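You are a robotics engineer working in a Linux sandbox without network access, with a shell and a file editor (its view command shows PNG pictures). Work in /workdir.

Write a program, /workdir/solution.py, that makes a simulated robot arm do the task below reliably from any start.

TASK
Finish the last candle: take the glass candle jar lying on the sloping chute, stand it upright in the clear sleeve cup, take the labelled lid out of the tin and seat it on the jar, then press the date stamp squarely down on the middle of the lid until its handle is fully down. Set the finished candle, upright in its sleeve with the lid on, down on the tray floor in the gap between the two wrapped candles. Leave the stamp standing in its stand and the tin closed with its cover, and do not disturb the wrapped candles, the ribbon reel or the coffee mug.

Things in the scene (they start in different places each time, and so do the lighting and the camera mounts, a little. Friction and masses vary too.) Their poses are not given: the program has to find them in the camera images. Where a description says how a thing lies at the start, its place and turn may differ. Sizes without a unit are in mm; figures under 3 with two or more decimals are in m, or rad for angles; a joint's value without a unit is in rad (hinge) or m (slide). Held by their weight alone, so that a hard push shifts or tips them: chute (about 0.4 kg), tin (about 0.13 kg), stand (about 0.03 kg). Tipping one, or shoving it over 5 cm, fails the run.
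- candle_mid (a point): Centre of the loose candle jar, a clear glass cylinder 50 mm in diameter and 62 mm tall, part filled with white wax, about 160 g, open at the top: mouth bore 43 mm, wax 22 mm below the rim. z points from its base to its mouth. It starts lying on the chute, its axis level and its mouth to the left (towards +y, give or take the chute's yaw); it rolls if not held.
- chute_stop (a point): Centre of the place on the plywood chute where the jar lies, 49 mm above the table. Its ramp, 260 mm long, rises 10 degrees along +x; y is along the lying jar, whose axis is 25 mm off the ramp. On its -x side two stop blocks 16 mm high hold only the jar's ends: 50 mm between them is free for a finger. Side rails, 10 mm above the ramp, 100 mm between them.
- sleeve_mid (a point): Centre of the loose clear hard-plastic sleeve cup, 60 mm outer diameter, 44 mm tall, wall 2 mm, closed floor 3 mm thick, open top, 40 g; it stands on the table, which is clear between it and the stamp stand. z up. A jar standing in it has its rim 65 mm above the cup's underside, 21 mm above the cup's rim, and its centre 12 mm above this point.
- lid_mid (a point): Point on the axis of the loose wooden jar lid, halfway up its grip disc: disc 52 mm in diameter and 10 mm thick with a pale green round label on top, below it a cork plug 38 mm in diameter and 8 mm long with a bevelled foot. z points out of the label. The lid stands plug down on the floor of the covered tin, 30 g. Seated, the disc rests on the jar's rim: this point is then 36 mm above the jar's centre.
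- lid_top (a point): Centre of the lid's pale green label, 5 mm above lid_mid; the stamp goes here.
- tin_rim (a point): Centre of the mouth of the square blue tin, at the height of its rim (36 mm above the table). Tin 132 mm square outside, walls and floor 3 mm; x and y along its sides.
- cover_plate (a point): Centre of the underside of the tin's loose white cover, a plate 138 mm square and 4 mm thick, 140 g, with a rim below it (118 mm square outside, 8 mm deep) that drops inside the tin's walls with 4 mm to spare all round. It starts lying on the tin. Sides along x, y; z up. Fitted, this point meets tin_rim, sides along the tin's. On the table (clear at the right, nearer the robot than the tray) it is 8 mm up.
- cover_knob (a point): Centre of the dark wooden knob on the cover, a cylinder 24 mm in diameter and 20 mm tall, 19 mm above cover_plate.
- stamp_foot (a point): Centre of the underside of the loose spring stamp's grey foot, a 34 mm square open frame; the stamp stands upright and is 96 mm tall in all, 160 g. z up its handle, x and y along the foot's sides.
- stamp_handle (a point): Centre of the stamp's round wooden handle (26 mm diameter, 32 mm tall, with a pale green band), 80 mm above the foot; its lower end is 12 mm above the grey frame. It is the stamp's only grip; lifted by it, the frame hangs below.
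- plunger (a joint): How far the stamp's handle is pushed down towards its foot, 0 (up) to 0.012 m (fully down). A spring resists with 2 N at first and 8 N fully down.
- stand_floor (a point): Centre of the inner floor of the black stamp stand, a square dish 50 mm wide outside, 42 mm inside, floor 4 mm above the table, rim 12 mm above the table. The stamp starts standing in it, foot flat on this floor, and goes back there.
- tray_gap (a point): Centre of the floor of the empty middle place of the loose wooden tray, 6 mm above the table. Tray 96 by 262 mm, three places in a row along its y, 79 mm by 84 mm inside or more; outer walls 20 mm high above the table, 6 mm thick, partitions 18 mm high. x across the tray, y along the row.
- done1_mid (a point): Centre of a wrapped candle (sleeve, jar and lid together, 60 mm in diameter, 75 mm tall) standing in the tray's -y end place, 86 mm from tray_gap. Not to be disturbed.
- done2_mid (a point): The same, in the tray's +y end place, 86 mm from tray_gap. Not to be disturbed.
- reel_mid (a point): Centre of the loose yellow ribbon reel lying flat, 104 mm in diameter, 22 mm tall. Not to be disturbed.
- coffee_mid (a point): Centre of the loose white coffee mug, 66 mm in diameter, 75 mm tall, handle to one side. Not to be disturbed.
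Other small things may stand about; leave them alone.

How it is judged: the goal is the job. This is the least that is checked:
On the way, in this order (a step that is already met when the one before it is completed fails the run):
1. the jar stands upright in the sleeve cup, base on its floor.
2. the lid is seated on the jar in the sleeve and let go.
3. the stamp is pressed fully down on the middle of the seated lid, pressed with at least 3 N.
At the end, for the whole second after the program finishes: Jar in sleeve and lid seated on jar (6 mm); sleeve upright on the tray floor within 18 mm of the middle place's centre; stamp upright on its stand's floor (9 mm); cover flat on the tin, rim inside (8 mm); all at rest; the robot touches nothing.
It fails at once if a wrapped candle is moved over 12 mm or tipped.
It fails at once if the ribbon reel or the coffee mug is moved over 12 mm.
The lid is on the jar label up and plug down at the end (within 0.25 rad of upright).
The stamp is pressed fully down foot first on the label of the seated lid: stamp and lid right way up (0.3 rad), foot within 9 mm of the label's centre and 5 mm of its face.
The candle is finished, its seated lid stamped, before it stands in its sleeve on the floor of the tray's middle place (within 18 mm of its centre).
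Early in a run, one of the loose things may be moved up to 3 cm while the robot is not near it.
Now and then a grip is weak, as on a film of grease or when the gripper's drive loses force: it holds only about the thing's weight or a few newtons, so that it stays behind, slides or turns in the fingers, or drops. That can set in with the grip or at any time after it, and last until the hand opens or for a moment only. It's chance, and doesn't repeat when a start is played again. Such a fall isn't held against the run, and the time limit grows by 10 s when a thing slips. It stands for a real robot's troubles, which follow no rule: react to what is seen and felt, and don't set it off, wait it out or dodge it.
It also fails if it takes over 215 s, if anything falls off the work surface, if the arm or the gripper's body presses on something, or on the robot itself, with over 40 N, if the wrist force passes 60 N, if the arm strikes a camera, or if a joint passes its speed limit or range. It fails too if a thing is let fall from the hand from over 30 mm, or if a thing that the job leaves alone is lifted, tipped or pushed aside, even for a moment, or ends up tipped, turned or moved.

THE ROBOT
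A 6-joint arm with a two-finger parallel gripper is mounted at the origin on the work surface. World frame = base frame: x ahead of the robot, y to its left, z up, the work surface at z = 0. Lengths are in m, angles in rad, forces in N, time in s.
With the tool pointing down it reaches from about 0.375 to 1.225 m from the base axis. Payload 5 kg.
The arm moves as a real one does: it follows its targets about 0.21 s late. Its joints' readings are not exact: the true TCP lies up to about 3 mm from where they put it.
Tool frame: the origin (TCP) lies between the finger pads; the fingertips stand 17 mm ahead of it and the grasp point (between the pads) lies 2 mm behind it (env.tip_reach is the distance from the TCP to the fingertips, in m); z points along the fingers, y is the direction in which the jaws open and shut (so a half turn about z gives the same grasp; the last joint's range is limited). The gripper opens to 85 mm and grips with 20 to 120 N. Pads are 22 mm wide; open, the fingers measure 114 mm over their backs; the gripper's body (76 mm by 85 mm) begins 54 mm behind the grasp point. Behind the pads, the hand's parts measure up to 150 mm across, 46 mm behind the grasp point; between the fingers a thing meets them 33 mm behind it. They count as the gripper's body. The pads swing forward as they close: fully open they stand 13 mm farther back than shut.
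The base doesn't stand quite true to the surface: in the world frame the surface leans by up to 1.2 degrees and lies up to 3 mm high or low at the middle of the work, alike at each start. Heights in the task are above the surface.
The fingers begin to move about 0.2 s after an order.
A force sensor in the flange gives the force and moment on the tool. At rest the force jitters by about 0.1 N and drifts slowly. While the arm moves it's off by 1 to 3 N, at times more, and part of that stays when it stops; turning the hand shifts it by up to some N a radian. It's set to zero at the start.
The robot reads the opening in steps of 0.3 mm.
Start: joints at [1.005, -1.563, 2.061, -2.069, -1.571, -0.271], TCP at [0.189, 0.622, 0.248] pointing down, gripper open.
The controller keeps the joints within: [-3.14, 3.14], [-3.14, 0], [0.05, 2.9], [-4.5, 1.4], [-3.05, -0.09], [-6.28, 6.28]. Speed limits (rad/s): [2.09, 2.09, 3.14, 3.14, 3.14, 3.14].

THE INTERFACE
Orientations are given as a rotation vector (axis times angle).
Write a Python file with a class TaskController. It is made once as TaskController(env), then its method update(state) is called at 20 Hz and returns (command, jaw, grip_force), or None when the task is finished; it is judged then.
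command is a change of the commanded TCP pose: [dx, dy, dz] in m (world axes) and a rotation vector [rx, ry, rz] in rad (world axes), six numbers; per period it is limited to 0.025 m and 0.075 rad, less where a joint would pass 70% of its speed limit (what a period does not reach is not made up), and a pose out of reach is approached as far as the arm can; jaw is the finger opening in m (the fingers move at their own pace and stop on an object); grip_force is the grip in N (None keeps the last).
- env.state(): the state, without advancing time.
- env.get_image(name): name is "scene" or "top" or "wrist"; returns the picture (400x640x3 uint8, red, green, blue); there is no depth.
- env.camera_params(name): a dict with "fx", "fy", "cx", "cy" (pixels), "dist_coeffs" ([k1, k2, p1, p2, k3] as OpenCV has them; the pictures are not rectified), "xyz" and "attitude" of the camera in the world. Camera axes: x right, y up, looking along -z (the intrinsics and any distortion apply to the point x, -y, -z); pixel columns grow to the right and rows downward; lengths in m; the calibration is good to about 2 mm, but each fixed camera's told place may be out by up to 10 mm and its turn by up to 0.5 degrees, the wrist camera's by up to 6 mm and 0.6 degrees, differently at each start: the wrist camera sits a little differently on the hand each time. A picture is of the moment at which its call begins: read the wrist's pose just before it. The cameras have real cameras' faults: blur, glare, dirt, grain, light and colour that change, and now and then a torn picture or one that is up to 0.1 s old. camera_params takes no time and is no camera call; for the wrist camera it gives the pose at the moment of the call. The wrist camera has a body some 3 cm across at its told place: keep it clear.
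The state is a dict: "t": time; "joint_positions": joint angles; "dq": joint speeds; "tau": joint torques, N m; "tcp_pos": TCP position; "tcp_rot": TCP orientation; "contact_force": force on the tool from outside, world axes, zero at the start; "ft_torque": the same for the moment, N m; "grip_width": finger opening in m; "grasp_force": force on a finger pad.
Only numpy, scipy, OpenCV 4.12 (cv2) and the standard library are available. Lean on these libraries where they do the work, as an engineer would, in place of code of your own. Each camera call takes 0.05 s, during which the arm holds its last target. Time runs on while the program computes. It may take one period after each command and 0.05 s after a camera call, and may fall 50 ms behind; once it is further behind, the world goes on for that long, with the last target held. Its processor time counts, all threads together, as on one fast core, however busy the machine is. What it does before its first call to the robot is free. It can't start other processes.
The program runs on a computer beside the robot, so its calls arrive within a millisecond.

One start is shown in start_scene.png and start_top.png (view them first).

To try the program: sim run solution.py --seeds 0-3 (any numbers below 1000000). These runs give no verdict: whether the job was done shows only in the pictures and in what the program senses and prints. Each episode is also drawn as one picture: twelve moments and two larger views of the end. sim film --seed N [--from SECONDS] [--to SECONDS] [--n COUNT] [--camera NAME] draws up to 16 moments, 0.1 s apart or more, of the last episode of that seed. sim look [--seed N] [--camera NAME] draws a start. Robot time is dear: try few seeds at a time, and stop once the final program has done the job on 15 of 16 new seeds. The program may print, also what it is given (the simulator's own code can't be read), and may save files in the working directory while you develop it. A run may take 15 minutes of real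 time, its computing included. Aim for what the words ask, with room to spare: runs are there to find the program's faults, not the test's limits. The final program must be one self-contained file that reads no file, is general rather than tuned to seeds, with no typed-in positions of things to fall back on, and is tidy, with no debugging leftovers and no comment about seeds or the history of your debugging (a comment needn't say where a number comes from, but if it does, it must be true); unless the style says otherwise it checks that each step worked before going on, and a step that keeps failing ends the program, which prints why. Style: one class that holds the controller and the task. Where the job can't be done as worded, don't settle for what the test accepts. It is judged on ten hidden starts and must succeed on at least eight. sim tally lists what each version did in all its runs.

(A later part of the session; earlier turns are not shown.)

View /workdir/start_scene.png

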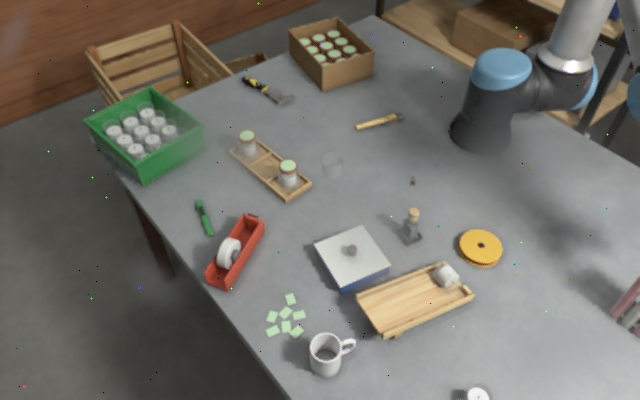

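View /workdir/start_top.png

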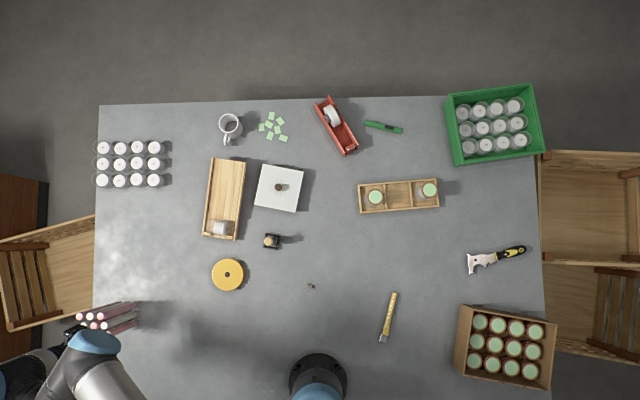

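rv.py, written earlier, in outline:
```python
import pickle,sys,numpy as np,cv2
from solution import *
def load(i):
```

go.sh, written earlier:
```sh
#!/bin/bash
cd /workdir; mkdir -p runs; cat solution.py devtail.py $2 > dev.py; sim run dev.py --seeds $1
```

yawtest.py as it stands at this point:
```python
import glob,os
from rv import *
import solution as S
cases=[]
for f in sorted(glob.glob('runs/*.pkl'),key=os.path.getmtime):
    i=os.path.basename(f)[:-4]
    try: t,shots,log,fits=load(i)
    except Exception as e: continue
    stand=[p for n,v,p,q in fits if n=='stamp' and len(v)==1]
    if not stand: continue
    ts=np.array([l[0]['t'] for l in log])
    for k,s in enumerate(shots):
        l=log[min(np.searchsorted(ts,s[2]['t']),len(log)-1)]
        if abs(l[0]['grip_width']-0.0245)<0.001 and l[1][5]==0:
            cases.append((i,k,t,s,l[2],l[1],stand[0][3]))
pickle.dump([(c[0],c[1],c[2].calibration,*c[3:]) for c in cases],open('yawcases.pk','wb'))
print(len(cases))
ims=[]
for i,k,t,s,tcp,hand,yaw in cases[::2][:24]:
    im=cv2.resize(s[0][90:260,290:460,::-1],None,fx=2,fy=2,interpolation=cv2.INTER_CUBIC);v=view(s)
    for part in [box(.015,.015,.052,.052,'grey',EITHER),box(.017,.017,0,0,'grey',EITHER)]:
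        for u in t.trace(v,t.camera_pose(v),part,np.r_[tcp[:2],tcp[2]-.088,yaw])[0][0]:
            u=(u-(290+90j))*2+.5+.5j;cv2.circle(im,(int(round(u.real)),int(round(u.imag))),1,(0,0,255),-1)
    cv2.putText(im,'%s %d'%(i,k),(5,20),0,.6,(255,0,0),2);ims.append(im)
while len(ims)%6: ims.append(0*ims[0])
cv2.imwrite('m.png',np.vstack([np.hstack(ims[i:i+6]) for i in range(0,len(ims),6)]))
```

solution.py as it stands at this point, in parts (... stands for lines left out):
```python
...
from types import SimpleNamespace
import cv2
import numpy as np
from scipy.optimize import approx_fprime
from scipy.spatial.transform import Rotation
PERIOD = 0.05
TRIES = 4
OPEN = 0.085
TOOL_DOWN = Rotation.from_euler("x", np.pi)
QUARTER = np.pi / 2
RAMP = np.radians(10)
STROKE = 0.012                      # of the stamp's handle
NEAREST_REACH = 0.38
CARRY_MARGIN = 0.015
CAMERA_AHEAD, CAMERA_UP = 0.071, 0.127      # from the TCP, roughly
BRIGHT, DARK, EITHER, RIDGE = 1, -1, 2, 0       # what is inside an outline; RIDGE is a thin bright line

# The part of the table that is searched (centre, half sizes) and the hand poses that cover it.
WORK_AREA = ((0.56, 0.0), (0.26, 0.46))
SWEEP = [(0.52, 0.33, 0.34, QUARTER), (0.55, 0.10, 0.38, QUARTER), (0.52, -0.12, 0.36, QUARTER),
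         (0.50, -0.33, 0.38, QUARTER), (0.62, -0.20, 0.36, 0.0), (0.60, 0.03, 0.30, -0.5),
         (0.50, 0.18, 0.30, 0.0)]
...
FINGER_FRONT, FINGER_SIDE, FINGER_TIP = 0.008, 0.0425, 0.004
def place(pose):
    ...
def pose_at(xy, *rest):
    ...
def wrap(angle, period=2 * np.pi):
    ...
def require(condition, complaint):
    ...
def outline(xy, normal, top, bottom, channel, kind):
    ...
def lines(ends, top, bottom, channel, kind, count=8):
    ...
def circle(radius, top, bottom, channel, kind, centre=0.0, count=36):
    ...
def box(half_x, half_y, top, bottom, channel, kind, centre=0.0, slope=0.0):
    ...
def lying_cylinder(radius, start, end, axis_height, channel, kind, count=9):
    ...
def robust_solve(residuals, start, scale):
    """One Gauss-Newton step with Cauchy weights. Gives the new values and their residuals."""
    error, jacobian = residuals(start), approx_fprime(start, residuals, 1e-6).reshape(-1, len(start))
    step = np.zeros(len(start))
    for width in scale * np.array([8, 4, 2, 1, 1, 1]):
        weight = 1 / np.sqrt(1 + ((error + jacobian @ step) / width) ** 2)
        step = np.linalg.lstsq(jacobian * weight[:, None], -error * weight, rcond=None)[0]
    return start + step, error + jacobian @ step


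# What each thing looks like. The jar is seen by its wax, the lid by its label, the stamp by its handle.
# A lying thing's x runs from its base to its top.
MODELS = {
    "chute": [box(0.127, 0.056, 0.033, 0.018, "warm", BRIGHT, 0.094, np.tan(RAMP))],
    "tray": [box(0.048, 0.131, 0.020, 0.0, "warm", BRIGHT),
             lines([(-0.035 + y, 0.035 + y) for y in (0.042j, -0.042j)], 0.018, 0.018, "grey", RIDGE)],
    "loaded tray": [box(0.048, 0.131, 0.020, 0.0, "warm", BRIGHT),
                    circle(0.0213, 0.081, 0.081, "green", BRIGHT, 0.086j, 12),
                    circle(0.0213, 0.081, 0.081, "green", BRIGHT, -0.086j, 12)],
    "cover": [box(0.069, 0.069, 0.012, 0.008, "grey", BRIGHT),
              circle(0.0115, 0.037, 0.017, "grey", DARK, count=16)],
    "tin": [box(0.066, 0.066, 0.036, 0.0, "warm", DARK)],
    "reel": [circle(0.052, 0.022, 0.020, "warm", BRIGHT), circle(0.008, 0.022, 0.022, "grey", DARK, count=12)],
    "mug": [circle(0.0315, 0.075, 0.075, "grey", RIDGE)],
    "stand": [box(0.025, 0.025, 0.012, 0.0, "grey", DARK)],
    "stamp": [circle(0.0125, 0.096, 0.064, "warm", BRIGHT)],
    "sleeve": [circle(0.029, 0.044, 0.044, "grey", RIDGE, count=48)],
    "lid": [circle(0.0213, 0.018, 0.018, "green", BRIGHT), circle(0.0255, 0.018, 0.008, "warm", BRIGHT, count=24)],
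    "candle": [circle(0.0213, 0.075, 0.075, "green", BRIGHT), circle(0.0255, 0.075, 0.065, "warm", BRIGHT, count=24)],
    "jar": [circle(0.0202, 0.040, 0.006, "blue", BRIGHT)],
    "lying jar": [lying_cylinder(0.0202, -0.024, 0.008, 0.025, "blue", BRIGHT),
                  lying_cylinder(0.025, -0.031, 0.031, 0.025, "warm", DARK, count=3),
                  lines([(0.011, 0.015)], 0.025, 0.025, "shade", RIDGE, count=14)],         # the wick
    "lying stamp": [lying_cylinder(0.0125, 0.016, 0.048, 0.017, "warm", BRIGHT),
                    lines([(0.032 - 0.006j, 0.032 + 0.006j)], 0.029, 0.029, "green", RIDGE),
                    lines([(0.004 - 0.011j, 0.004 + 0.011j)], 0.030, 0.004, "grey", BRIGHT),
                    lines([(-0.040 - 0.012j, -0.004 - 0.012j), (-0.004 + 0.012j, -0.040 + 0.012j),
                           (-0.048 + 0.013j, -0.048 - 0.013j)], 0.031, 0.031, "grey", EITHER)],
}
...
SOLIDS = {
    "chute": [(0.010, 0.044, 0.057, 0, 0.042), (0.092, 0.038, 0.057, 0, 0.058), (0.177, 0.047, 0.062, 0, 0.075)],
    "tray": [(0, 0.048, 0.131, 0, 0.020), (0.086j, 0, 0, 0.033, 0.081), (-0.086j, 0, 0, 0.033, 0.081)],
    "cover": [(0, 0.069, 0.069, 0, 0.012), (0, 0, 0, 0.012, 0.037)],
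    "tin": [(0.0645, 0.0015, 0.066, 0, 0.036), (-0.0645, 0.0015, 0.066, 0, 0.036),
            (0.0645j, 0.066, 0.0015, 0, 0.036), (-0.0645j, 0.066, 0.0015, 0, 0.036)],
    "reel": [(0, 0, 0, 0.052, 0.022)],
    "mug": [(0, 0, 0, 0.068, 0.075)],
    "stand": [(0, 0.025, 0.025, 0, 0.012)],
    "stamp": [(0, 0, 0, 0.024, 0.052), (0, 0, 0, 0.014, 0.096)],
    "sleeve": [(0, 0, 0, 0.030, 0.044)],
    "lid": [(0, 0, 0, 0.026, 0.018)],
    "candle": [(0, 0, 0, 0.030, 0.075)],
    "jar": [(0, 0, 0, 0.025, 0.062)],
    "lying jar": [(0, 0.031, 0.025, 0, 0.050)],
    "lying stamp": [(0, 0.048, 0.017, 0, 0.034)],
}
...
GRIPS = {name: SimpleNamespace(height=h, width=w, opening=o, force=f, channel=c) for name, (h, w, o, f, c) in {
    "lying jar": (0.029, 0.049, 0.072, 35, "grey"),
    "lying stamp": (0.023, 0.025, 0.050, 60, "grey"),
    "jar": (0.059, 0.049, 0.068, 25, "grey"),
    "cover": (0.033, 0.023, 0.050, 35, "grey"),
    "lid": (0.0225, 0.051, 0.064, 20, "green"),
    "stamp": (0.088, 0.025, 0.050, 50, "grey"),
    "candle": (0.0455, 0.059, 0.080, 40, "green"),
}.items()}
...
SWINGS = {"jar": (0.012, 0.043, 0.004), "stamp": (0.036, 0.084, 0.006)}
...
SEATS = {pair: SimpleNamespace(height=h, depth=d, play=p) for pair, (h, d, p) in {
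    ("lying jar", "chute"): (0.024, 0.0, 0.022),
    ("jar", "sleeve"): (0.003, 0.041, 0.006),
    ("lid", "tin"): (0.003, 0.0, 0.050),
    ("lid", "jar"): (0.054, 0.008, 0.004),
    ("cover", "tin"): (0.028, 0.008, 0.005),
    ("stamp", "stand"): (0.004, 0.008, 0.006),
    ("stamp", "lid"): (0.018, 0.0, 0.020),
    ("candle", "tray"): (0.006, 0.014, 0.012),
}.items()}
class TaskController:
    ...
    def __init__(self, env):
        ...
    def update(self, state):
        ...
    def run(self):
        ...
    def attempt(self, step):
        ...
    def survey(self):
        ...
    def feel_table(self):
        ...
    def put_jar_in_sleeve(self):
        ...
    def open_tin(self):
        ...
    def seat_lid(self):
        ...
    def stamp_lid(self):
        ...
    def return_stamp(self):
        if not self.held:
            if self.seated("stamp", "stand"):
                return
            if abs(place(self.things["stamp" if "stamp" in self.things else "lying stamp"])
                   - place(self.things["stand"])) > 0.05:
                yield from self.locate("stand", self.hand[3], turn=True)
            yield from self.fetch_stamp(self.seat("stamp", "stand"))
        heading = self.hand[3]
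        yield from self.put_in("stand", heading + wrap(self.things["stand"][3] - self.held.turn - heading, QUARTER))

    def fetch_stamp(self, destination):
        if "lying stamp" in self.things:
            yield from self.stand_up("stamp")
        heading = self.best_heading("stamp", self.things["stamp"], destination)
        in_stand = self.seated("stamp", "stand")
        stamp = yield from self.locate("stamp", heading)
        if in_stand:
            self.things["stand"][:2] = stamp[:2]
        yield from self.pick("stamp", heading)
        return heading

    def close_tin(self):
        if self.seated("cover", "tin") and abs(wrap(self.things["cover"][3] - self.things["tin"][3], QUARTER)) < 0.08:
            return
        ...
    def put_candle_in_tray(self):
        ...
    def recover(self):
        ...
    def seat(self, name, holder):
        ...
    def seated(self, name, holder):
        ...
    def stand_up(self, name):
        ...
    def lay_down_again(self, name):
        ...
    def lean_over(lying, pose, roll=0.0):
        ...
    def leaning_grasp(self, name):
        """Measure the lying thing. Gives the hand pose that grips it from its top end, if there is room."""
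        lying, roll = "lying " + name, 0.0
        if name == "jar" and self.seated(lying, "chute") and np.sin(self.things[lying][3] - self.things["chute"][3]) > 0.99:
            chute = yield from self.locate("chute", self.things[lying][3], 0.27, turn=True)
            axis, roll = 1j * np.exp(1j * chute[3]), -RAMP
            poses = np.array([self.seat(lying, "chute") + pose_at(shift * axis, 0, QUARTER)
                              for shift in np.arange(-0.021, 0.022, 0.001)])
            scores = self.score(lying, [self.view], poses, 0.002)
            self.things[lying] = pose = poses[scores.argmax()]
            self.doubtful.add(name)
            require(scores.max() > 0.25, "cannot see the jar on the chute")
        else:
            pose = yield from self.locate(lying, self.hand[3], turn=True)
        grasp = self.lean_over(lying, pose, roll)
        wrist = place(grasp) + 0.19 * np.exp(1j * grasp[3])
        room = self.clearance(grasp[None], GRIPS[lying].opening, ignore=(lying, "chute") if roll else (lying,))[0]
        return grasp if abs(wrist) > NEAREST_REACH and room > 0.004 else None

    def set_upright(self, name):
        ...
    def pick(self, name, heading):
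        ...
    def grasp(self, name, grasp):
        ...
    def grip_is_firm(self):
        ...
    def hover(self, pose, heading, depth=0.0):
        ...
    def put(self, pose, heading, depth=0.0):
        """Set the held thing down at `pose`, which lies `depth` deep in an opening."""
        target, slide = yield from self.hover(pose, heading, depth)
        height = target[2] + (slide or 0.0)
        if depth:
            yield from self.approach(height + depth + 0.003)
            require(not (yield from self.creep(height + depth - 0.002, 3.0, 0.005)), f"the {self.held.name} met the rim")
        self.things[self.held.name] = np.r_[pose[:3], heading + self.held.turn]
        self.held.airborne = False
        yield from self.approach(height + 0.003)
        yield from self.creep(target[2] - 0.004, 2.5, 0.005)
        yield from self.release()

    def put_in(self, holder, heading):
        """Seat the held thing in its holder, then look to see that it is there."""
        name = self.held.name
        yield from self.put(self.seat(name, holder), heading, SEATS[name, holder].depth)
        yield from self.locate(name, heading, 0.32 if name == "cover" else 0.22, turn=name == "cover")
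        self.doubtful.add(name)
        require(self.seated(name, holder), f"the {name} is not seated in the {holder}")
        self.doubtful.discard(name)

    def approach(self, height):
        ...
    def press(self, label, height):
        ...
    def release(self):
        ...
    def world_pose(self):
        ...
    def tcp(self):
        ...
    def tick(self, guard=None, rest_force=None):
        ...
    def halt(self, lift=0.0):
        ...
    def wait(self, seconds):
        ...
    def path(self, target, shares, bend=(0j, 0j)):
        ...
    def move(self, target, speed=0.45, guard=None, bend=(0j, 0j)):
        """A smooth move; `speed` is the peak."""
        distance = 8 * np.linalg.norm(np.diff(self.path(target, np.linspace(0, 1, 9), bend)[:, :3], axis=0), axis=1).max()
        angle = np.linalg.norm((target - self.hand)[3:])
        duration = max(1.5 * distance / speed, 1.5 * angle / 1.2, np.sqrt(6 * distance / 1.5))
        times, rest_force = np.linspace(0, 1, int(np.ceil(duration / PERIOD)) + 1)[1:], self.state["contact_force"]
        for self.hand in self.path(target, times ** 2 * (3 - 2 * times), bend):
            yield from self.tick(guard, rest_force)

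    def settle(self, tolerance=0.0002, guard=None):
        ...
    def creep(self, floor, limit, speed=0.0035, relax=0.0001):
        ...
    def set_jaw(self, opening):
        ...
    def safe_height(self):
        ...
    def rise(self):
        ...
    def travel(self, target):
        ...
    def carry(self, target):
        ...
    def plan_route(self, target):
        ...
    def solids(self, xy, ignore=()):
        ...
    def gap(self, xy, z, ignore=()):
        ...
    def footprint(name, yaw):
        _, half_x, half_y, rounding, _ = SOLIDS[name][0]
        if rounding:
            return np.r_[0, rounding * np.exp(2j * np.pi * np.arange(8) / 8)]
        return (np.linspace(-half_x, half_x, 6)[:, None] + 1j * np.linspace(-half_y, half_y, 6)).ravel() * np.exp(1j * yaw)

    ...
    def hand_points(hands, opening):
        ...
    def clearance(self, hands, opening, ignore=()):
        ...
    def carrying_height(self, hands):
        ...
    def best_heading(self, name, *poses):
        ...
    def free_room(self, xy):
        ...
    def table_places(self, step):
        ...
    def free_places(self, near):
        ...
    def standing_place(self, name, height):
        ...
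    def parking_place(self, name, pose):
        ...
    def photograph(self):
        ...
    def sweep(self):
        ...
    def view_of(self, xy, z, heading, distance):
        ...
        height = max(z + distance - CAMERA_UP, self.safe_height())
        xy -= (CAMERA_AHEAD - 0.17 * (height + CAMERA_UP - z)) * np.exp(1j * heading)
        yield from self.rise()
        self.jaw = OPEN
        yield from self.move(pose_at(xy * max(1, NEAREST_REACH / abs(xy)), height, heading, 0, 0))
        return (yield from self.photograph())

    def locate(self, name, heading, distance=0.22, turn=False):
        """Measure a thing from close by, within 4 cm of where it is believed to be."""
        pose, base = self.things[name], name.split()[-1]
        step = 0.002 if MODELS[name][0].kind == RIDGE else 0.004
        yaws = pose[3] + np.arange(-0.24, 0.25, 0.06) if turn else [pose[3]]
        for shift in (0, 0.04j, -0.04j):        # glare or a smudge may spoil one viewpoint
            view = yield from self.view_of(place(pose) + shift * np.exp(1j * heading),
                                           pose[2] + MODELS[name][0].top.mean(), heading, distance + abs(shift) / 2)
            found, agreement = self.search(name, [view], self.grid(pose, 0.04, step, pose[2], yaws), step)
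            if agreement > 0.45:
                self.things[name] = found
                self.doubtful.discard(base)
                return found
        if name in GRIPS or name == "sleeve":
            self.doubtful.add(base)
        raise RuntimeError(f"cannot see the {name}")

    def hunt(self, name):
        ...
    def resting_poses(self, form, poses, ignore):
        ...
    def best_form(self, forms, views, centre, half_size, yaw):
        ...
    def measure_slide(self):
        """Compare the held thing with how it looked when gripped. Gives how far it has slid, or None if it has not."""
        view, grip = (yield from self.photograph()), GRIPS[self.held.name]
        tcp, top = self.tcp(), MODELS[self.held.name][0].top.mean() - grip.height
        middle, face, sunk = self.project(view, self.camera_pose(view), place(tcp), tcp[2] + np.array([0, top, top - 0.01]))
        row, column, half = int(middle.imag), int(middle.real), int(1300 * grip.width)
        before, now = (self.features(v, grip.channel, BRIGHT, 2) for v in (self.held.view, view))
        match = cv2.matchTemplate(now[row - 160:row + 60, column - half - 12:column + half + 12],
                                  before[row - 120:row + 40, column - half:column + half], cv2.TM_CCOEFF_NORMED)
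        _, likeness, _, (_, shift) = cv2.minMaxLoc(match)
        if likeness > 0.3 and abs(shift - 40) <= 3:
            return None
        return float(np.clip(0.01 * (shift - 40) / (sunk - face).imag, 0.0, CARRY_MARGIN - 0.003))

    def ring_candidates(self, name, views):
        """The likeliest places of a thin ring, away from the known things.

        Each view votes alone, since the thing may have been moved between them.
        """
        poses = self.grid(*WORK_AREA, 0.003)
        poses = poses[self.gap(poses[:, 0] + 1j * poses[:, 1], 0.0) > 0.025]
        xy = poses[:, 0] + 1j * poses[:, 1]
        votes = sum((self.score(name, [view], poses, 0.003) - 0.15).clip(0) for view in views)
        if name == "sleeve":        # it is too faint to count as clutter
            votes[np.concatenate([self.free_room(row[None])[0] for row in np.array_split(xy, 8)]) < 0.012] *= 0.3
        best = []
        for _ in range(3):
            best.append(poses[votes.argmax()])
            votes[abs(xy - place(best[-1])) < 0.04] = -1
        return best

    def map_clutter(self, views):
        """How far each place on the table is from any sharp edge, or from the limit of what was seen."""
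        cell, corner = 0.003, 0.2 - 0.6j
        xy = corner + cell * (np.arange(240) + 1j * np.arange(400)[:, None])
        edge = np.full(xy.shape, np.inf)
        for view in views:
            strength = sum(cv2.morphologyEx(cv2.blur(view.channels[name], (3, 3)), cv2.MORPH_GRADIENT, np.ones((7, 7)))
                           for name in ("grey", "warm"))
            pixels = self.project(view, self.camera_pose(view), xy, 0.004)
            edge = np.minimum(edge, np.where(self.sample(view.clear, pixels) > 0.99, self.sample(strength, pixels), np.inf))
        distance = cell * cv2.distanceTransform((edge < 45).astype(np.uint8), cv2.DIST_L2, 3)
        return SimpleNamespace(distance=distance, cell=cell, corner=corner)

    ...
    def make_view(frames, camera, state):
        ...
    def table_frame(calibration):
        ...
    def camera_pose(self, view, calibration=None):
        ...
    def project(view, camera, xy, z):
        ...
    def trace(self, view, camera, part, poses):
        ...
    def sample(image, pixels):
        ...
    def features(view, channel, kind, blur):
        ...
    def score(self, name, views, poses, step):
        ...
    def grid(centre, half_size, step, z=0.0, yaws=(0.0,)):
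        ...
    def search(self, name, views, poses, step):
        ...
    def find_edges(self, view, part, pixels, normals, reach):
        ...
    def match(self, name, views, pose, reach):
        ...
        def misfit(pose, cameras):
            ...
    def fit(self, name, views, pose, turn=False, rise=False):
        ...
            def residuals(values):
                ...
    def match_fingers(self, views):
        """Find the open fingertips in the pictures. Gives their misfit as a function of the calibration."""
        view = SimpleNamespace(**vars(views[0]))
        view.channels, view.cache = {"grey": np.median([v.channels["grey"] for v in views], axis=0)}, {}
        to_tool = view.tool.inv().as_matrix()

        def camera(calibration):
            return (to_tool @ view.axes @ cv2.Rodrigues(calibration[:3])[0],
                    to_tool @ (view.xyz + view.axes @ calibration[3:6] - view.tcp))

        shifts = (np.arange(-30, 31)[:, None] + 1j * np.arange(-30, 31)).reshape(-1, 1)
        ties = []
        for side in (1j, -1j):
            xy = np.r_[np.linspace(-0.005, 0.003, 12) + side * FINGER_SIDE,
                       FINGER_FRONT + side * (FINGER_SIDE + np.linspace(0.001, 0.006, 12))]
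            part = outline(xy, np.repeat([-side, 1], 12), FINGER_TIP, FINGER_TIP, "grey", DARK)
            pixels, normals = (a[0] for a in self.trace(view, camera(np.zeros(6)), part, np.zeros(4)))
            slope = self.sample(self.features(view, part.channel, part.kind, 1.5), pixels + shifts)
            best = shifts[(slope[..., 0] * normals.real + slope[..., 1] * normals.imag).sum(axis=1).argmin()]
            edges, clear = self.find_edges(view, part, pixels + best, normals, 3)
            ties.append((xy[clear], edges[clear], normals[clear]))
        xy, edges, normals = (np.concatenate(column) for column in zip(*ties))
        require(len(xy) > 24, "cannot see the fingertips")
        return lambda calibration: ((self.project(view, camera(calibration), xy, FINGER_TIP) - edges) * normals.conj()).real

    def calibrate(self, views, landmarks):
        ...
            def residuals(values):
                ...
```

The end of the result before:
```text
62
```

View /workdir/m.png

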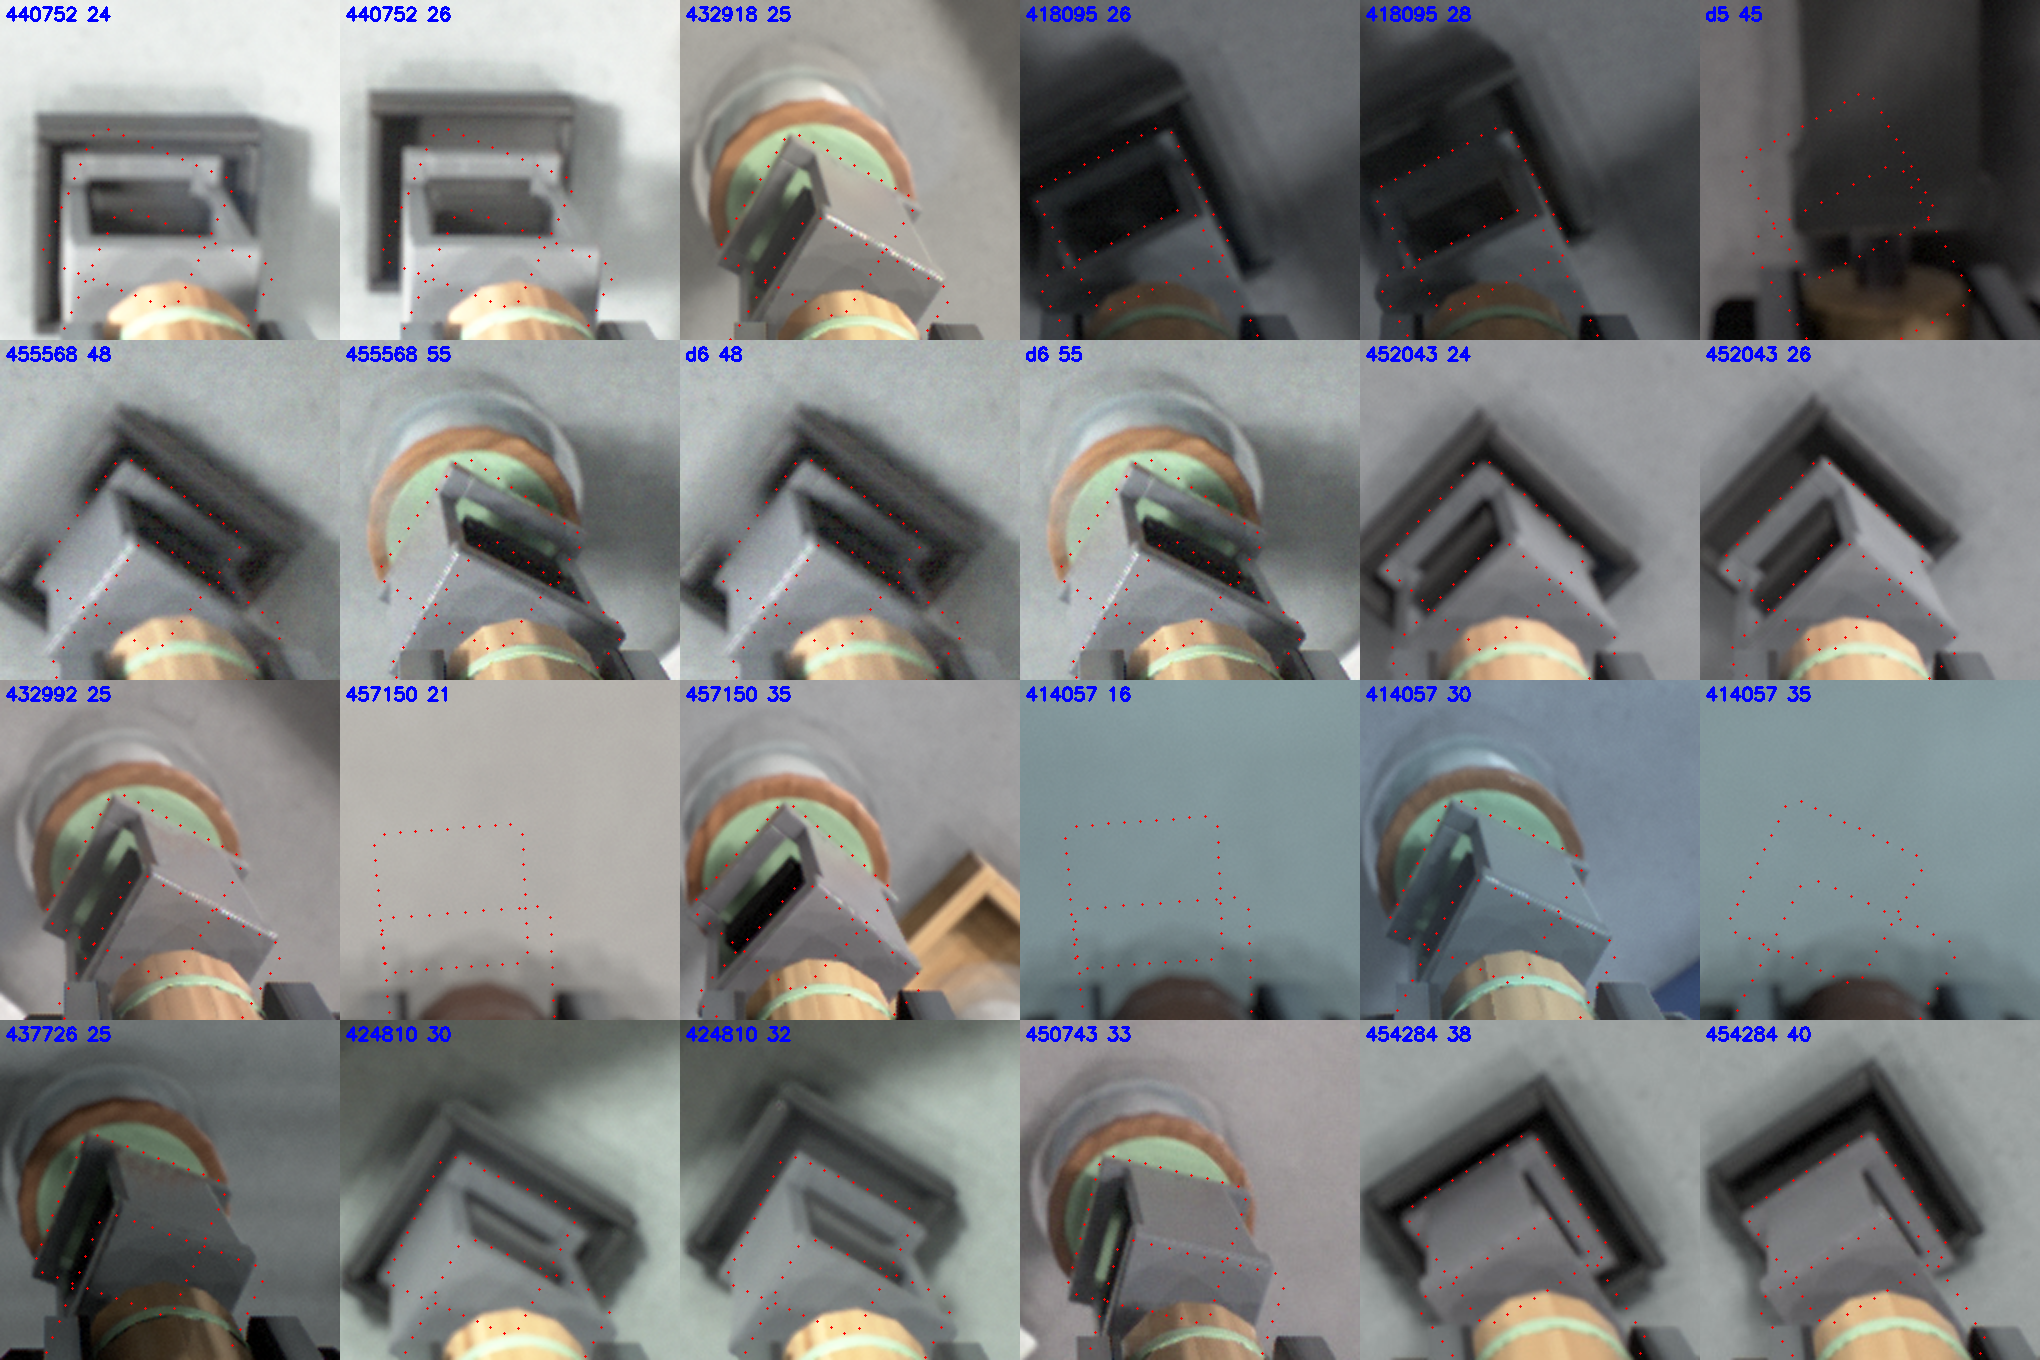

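```bash
cd /workdir && cat > yawtest2.py <<'E'
from rv import *
import time
cases=pickle.load(open('yawcases.pk','rb'))
MODELS['frame']=[box(.015,.015,.052,.052,'grey',EITHER),box(.017,.017,.052,0,'grey',EITHER)]
ims=[]
for i,k,cal,s,tcp,hand,yaw in cases:
    if i=='d5': continue
    t=T.__new__(T);t.calibration=cal;v=view(s)
    if tcp[2]<0.085: continue
    foot=tcp-[0,0,.088]
    v.clear[int(t.project(v,t.camera_pose(v),place(tcp),tcp[2]-0.024).imag):]=0
    yaws=np.arange(-.78,.78,.03)+yaw
    t0=time.time()
    poses=t.grid(foot,0.002,0.001,foot[2],yaws)
    sc=t.score('frame',[v],poses,0.001);b=poses[sc.argmax()]
    far=abs(wrap(poses[:,3]-b[3],QUARTER))>0.2
    print(i,k,'dyaw %.2f'%(b[3]-yaw),'sc %.2f second %.2f'%(sc.max(),sc[far].max()),(b[:2]-tcp[:2])*1000,'%.3f'%(time.time()-t0))
    im=cv2.resize(s[0][70:240,290:460,::-1],None,fx=1.5,fy=1.5,interpolation=cv2.INTER_CUBIC)
    for part in MODELS['frame']:
        for u in t.trace(v,t.camera_pose(v),part,b)[0][0]:
            u=(u-(290+70j))*1.5+.25+.25j;cv2.circle(im,(int(round(u.real)),int(round(u.imag))),1,(0,0,255),-1)
    cv2.putText(im,'%s %d'%(i,k),(5,20),0,.6,(255,0,0),2)
    if abs(b[3]-yaw)>0.07: ims.append(im)
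while len(ims)%6: ims.append(0*ims[0])
cv2.imwrite('m.png',np.vstack([np.hstack(ims[i:i+6]) for i in range(0,len(ims),6)]))
E
python3 yawtest2.py
```

View /workdir/m.png

```text
440752 24 dyaw 0.33 sc 0.49 second 0.41 [-2.  0.] 0.020
440752 25 dyaw 0.42 sc 0.45 second 0.41 [-1. -1.] 0.014
440752 26 dyaw 0.39 sc 0.48 second 0.42 [-1. -1.] 0.014
432918 24 dyaw 0.03 sc 0.44 second 0.39 [1. 0.] 0.014
432918 25 dyaw 0.03 sc 0.39 second 0.38 [1. 0.] 0.014
432918 26 dyaw 0.00 sc 0.48 second 0.39 [0. 1.] 0.014
418095 26 dyaw -0.03 sc 0.53 second 0.41 [1. 1.] 0.013
418095 27 dyaw 0.00 sc 0.48 second 0.41 [1. 1.] 0.013
418095 28 dyaw 0.00 sc 0.48 second 0.41 [1. 1.] 0.014
455568 48 dyaw 0.03 sc 0.46 second 0.42 [-2. -1.] 0.017
455568 54 dyaw 0.09 sc 0.47 second 0.46 [-1.  0.] 0.015
455568 55 dyaw 0.12 sc 0.42 second 0.37 [-1.  0.] 0.014
455568 56 dyaw 0.12 sc 0.50 second 0.40 [-1.  0.] 0.013
d6 48 dyaw 0.03 sc 0.46 second 0.42 [-2. -1.] 0.013
d6 54 dyaw 0.09 sc 0.47 second 0.46 [-1.  0.] 0.012
d6 55 dyaw 0.12 sc 0.42 second 0.37 [-1.  0.] 0.016
d6 56 dyaw 0.12 sc 0.50 second 0.40 [-1.  0.] 0.015
452043 24 dyaw 0.06 sc 0.49 second 0.44 [1. 0.] 0.016
452043 25 dyaw 0.00 sc 0.41 second 0.37 [1. 0.] 0.016
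452043 26 dyaw 0.03 sc 0.49 second 0.44 [1. 1.] 0.016
432992 24 dyaw 0.00 sc 0.46 second 0.42 [1. 0.] 0.016
432992 25 dyaw 0.03 sc 0.41 second 0.36 [1. 0.] 0.016
432992 26 dyaw 0.00 sc 0.47 second 0.38 [0. 0.] 0.016
457150 34 dyaw 0.03 sc 0.49 second 0.41 [1. 1.] 0.013
457150 35 dyaw 0.03 sc 0.40 second 0.37 [1. 0.] 0.014
457150 36 dyaw 0.00 sc 0.49 second 0.39 [0. 1.] 0.014
414057 29 dyaw -0.03 sc 0.48 second 0.42 [1. 0.] 0.014
414057 30 dyaw -0.09 sc 0.38 second 0.37 [0. 1.] 0.015
414057 31 dyaw -0.03 sc 0.48 second 0.39 [0. 0.] 0.014
437726 24 dyaw 0.18 sc 0.40 second 0.40 [-2.  1.] 0.017
437726 25 dyaw 0.06 sc 0.44 second 0.42 [-1.  0.] 0.014
437726 26 dyaw -0.06 sc 0.46 second 0.42 [ 0. -1.] 0.014
424810 30 dyaw -0.06 sc 0.44 second 0.38 [-1.  0.] 0.013
424810 31 dyaw -0.21 sc 0.41 second 0.38 [-2.  1.] 0.015
424810 32 dyaw -0.15 sc 0.45 second 0.38 [-1.  1.] 0.013
450743 32 dyaw -0.03 sc 0.44 second 0.39 [-2. -1.] 0.013
450743 33 dyaw -0.03 sc 0.40 second 0.38 [2. 1.] 0.014
450743 34 dyaw -0.06 sc 0.43 second 0.40 [0. 0.] 0.014
454284 38 dyaw -0.03 sc 0.44 second 0.39 [2. 0.] 0.014
454284 39 dyaw -0.03 sc 0.38 second 0.35 [-1. -1.] 0.016
454284 40 dyaw -0.06 sc 0.44 second 0.40 [-1. -1.] 0.015
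430235 24 dyaw -0.03 sc 0.43 second 0.38 [0. 0.] 0.014
430235 25 dyaw 0.51 sc 0.40 second 0.36 [1. 2.] 0.014
430235 26 dyaw 0.78 sc 0.36 second 0.34 [0. 2.] 0.013
430235 32 dyaw 0.75 sc 0.44 second 0.37 [1. 0.] 0.015
430235 33 dyaw 0.78 sc 0.45 second 0.39 [0. 0.] 0.013
430235 34 dyaw 0.78 sc 0.48 second 0.40 [0. 0.] 0.017
430235 35 dyaw -0.75 sc 0.45 second 0.36 [ 2. -1.] 0.012
430235 41 dyaw -0.75 sc 0.44 second 0.38 [ 2. -1.] 0.012
430235 42 dyaw 0.78 sc 0.48 second 0.39 [0. 0.] 0.012
430235 43 dyaw -0.75 sc 0.45 second 0.37 [ 2. -1.] 0.015
430235 49 dyaw -0.78 sc 0.44 second 0.39 [ 2. -1.] 0.014
430235 50 dyaw 0.78 sc 0.48 second 0.39 [0. 0.] 0.015
430235 51 dyaw -0.75 sc 0.45 second 0.36 [ 2. -1.] 0.013
430235 57 dyaw -0.75 sc 0.44 second 0.39 [ 2. -1.] 0.012
430235 58 dyaw 0.78 sc 0.48 second 0.39 [0. 0.] 0.013
```

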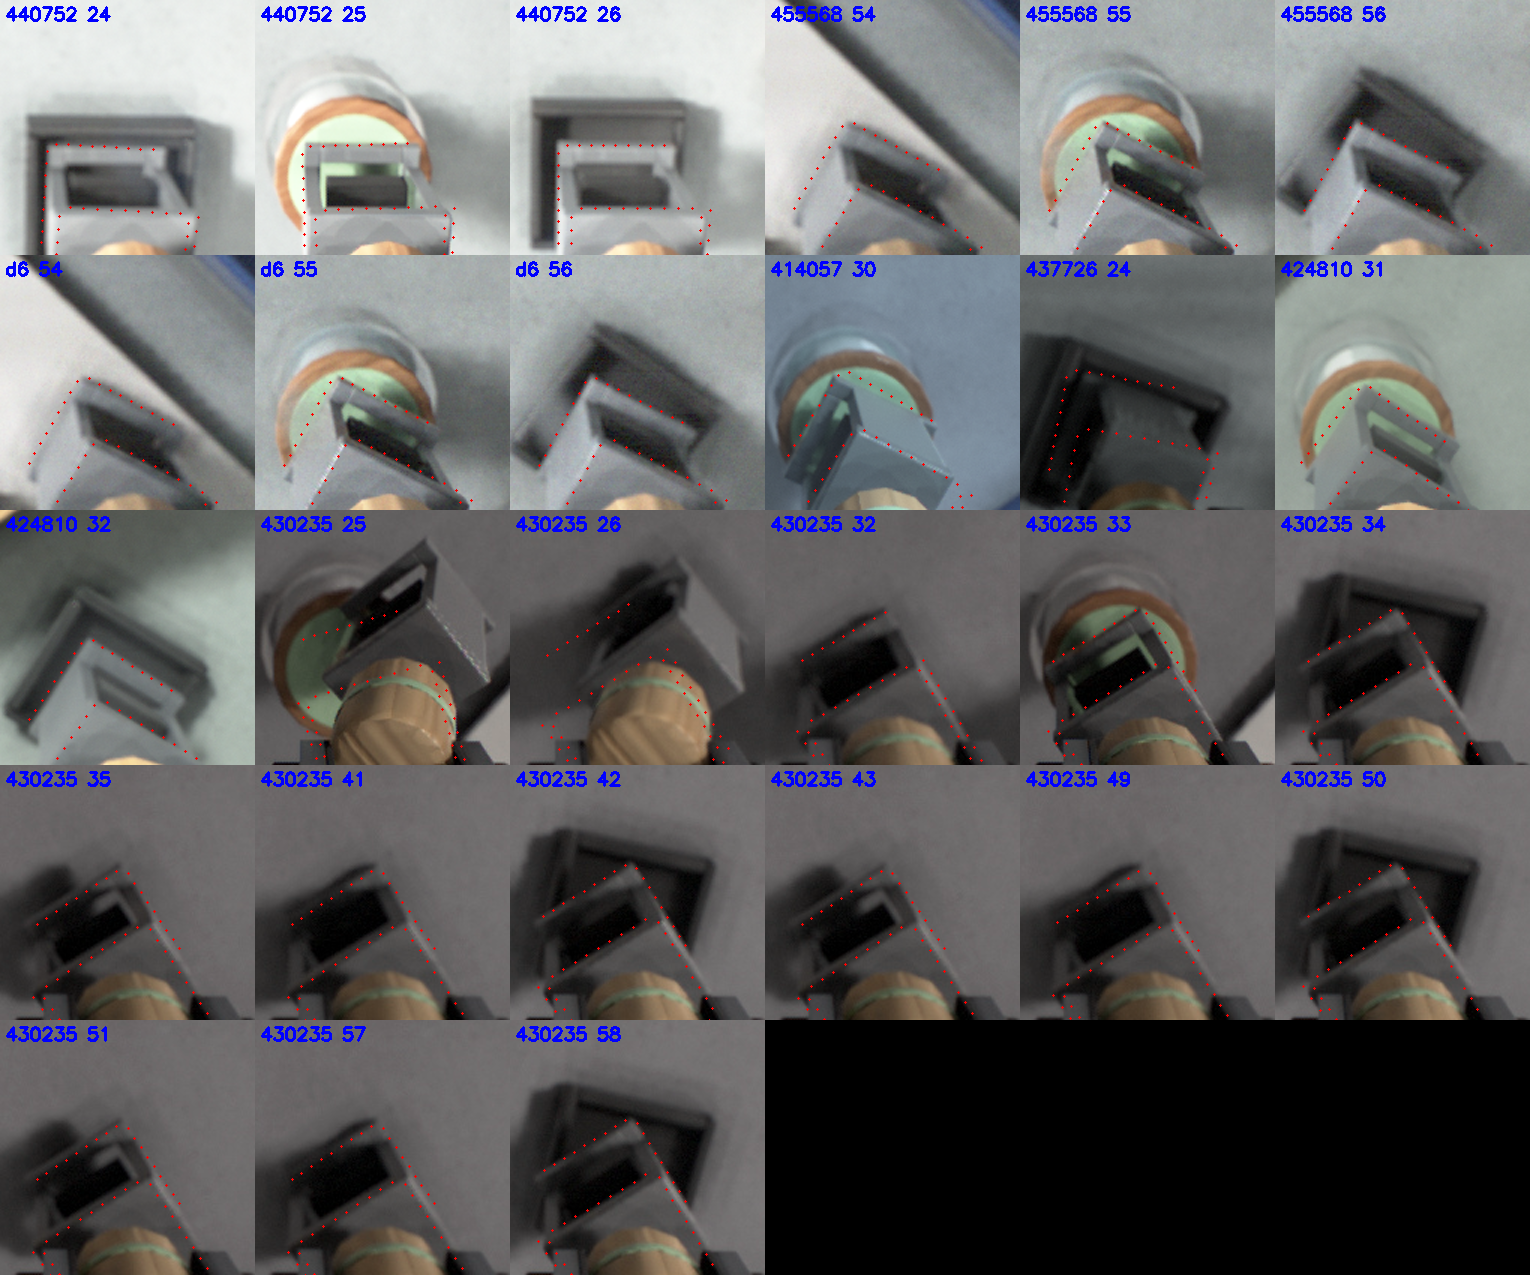

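```bash
cd /workdir && cp solution.py solution_v16.bak && python3 - <<'E'
s=open('solution.py').read()
def rep(a,b,n=1):
    global s
    assert s.count(a)==n,(a,s.count(a))
    s=s.replace(a,b)
rep('''    "sleeve": [circle(0.029''','''    "stamp frame": [box(0.015, 0.015, 0.052, 0.052, "grey", EITHER), box(0.017, 0.017, 0.052, 0.0, "grey", EITHER)],
    "sleeve": [circle(0.029''')
rep('''            if abs(place(self.things["stamp" if "stamp" in self.things else "lying stamp"])
                   - place(self.things["stand"])) > 0.05:
                yield from self.locate("stand", self.hand[3], turn=True)
''','')
rep('''        in_stand = self.seated("stamp", "stand")
        stamp = yield from self.locate("stamp", heading)
        if in_stand:
            self.things["stand"][:2] = stamp[:2]
        yield from self.pick("stamp", heading)
''','''        in_stand = self.seated("stamp", "stand")
        if abs(place(self.things["stamp"] - self.things["stand"])) > 0.05:
            yield from self.locate("stand", heading, turn=QUARTER / 2)
        stamp = yield from self.locate("stamp", heading)
        if in_stand:
            self.things["stand"][:2] = stamp[:2]
        yield from self.pick("stamp", heading)
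        if not in_stand:
            self.held.turn = self.measure_stamp_turn()
''')
rep('''    def ring_candidates(self''','''    def measure_stamp_turn(self):
        """How the square frame of the stamp just gripped is turned against the hand."""
        view, tcp = self.held.view, self.tcp()
        handle = self.project(view, self.camera_pose(view), place(tcp), tcp[2] - self.held.hang + 0.064)
        view.clear[int(handle.imag):] = 0
        poses = self.grid(tcp, 0.002, 0.001, tcp[2] - self.held.hang, np.arange(0, QUARTER, 0.03))
        return poses[self.score("stamp frame", [view], poses, 0.001).argmax(), 3] - self.hand[3]

    def ring_candidates(self''')
rep('''    def locate(self, name, heading, distance=0.22, turn=False):
        """Measure a thing from close by, within 4 cm of where it is believed to be."""''','''    def locate(self, name, heading, distance=0.22, turn=0.0):
        """Measure a thing from close by, within 4 cm and `turn` of how it is believed to lie."""''')
rep("pose[3] + np.arange(-0.24, 0.25, 0.06) if turn else [pose[3]]","pose[3] + np.arange(-turn, turn + 0.01, 0.06)")
import re
s,n=re.subn(r'(self\.locate\(.*)turn=True\)',r'\1turn=ASKEW)',s);print(n)
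rep('''        yield from self.locate(name, heading, 0.32 if name == "cover" else 0.22, turn=name == "cover")
''','''        distance, turn = (0.32, ASKEW) if name == "cover" else (0.22, 0.0)
        yield from self.locate(name, heading, distance, turn)
''')
rep('''CARRY_MARGIN = 0.015
''','''CARRY_MARGIN = 0.015
ASKEW = 0.24                        # how far a thing may have turned since it was last seen
''')
rep('''        if name == "jar" and self.seated(lying, "chute") and np.sin(self.things[lying][3] - self.things["chute"][3]) > 0.99:
''','''        across_chute = np.sin(self.things[lying][3] - self.things["chute"][3]) > 0.99
        if name == "jar" and self.seated(lying, "chute") and across_chute:
''')
rep('''            require(not (yield from self.creep(height + depth - 0.002, 3.0, 0.005)), f"the {self.held.name} met the rim")
''','''            blocked = yield from self.creep(height + depth - 0.002, 3.0, 0.005)
            require(not blocked, f"the {self.held.name} met the rim")
''')
rep('''        distance = 8 * np.linalg.norm(np.diff(self.path(target, np.linspace(0, 1, 9), bend)[:, :3], axis=0), axis=1).max()
''','''        eighths = np.diff(self.path(target, np.linspace(0, 1, 9), bend)[:, :3], axis=0)
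        distance = 8 * np.linalg.norm(eighths, axis=1).max()
''')
rep('''        return (np.linspace(-half_x, half_x, 6)[:, None] + 1j * np.linspace(-half_y, half_y, 6)).ravel() * np.exp(1j * yaw)
''','''        shares = np.linspace(-1, 1, 6)
        return (half_x * shares[:, None] + 1j * half_y * shares).ravel() * np.exp(1j * yaw)
''')
rep('''        middle, face, sunk = self.project(view, self.camera_pose(view), place(tcp), tcp[2] + np.array([0, top, top - 0.01]))
''','''        heights = tcp[2] + np.array([0, top, top - 0.01])
        middle, face, sunk = self.project(view, self.camera_pose(view), place(tcp), heights)
''')
rep('''            edge = np.minimum(edge, np.where(self.sample(view.clear, pixels) > 0.99, self.sample(strength, pixels), np.inf))
''','''            in_sight = self.sample(view.clear, pixels) > 0.99
            edge = np.minimum(edge, np.where(in_sight, self.sample(strength, pixels), np.inf))
''')
rep('''        return lambda calibration: ((self.project(view, camera(calibration), xy, FINGER_TIP) - edges) * normals.conj()).real
''','''        return lambda values: ((self.project(view, camera(values), xy, FINGER_TIP) - edges) * normals.conj()).real
''')
open('solution.py','w').write(s)
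E
awk 'length>120{print FILENAME": "FNR": "length}' solution.py; grep -n "turn=" solution.py; ./go.sh 5 t_drop.py 2>&1 | tail -42
```

```text
7
296:        cover = yield from self.locate("cover", heading, 0.32, turn=ASKEW)
305:        tin = yield from self.locate("tin", heading, 0.30, turn=ASKEW)
345:            yield from self.locate("stand", heading, turn=QUARTER / 2)
358:            yield from self.locate("tin", self.hand[3], 0.30, turn=ASKEW)
360:        cover = yield from self.locate("cover", heading, 0.32, turn=ASKEW)
367:        tray = yield from self.locate("tray", self.hand[3], 0.36, turn=ASKEW)
437:            chute = yield from self.locate("chute", self.things[lying][3], 0.27, turn=ASKEW)
446:            pose = yield from self.locate(lying, self.hand[3], turn=ASKEW)
492:        self.held = SimpleNamespace(name=name, width=width, hang=grasp[2] - pose[2], offset=offset, turn=turn,
808:    def locate(self, name, heading, distance=0.22, turn=0.0):
886:                    pose, agreement = self.fit(form, views, start, turn=span > 0, rise=len(views) > 1)
1048:        return self.fit(name, views, best, turn=np.ptp(poses[:, 3]) > 0)
1089:    def fit(self, name, views, pose, turn=False, rise=False):
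    98.2 fit stand v32 [487.4  70.4   0.  307.8] 0.86 [  2.3   1.2   0.  -12.2]
    99.9 fit stamp v33 [ 390.  -151.1    0.   300. ] 0.86 [0.  0.1 0.  0. ]
    103.5 grip 24.4 50 N [ 390.  -151.1   88.  2094.4    0.     0. ]
    103.7 route stamp bottom 90 [-0.+0.j -0.+0.j] 0.01 s
    108.0 creep stamp True above floor 4.8
    112.1 creep stamp True above floor 2.6
    113.4 route stamp bottom 90 [-0.+0.j -0.+0.j] 0.02 s
    118.3 creep stamp True above floor 0.5
    118 s, return stamp: the stamp met the rim
    118.3 route stamp bottom 33 [0.+0.j 0.+0.j] 0.02 s
    122.4 creep stamp True above floor 3.7
    126.0 HUNT v38 stamp [460.7 171.    0.  307.8] 1.00
    129.3 HUNT v39 stamp [460.1 170.3  -1.2 307.8] 0.92
    130.9 fit stand v41 [487.1  70.7   0.  318.7] 0.81 [-0.3  0.2  0.  10.8]
    132.3 fit stamp v42 [460.  170.6   0.  307.8] 0.92 [-0.1  0.3  0.   0. ]
    135.9 grip 24.4 50 N [ 460.   170.6   88.  1309.     0.     0. ]
    136.1 route stamp bottom 33 [0.+0.j 0.+0.j] 0.01 s
    140.1 creep stamp True above floor 2.0
    140 s, return stamp: the stamp met the rim
    140.1 route stamp bottom 33 [0.+0.j 0.+0.j] 0.02 s
    144.0 creep stamp True above floor 4.2
    147.6 HUNT v46 stamp [460.8 170.3   0.  318.7] 1.00
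    151.0 HUNT v47 stamp [460.1 169.7  -1.3 318.7] 0.90
    152.6 fit stand v49 [487.2  70.7   0.  319.5] 0.86 [0.1 0.  0.  0.8]
    154.0 fit stamp v50 [460.  169.9   0.  318.7] 0.94 [-0.1  0.2  0.   0. ]
    157.6 grip 24.4 50 N [ 460.   169.9   88.  1309.     0.     0. ]
    157.8 route stamp bottom 33 [0.+0.j 0.+0.j] 0.02 s
    162.1 creep stamp True above floor 0.5
    162 s, return stamp: the stamp met the rim
    162.1 route stamp bottom 33 [0.+0.j 0.+0.j] 0.02 s
    166.0 creep stamp True above floor 4.2
    169.6 HUNT v54 stamp [460.8 170.4   0.  319.5] 0.97
    173.0 HUNT v55 stamp [460.2 169.7  -1.5 319.5] 0.93
    174.6 fit stand v57 [487.4  70.9   0.  322. ] 0.81 [0.2 0.1 0.  2.6]
    176.0 fit stamp v58 [460.  170.1   0.  319.5] 0.86 [-0.1  0.4  0.   0. ]
    179.6 grip 24.4 50 N [ 460.   170.1   88.  1178.1    0.     0. ]
    179.8 route stamp bottom 33 [0.+0.j 0.+0.j] 0.02 s
    183.8 creep stamp True above floor 2.0
    184 s, return stamp: the stamp met the rim
    Stopped: 'return stamp' failed 4 times
seed 5 drawn, picture: /workdir/pics/film_41_5.png
1 run
```

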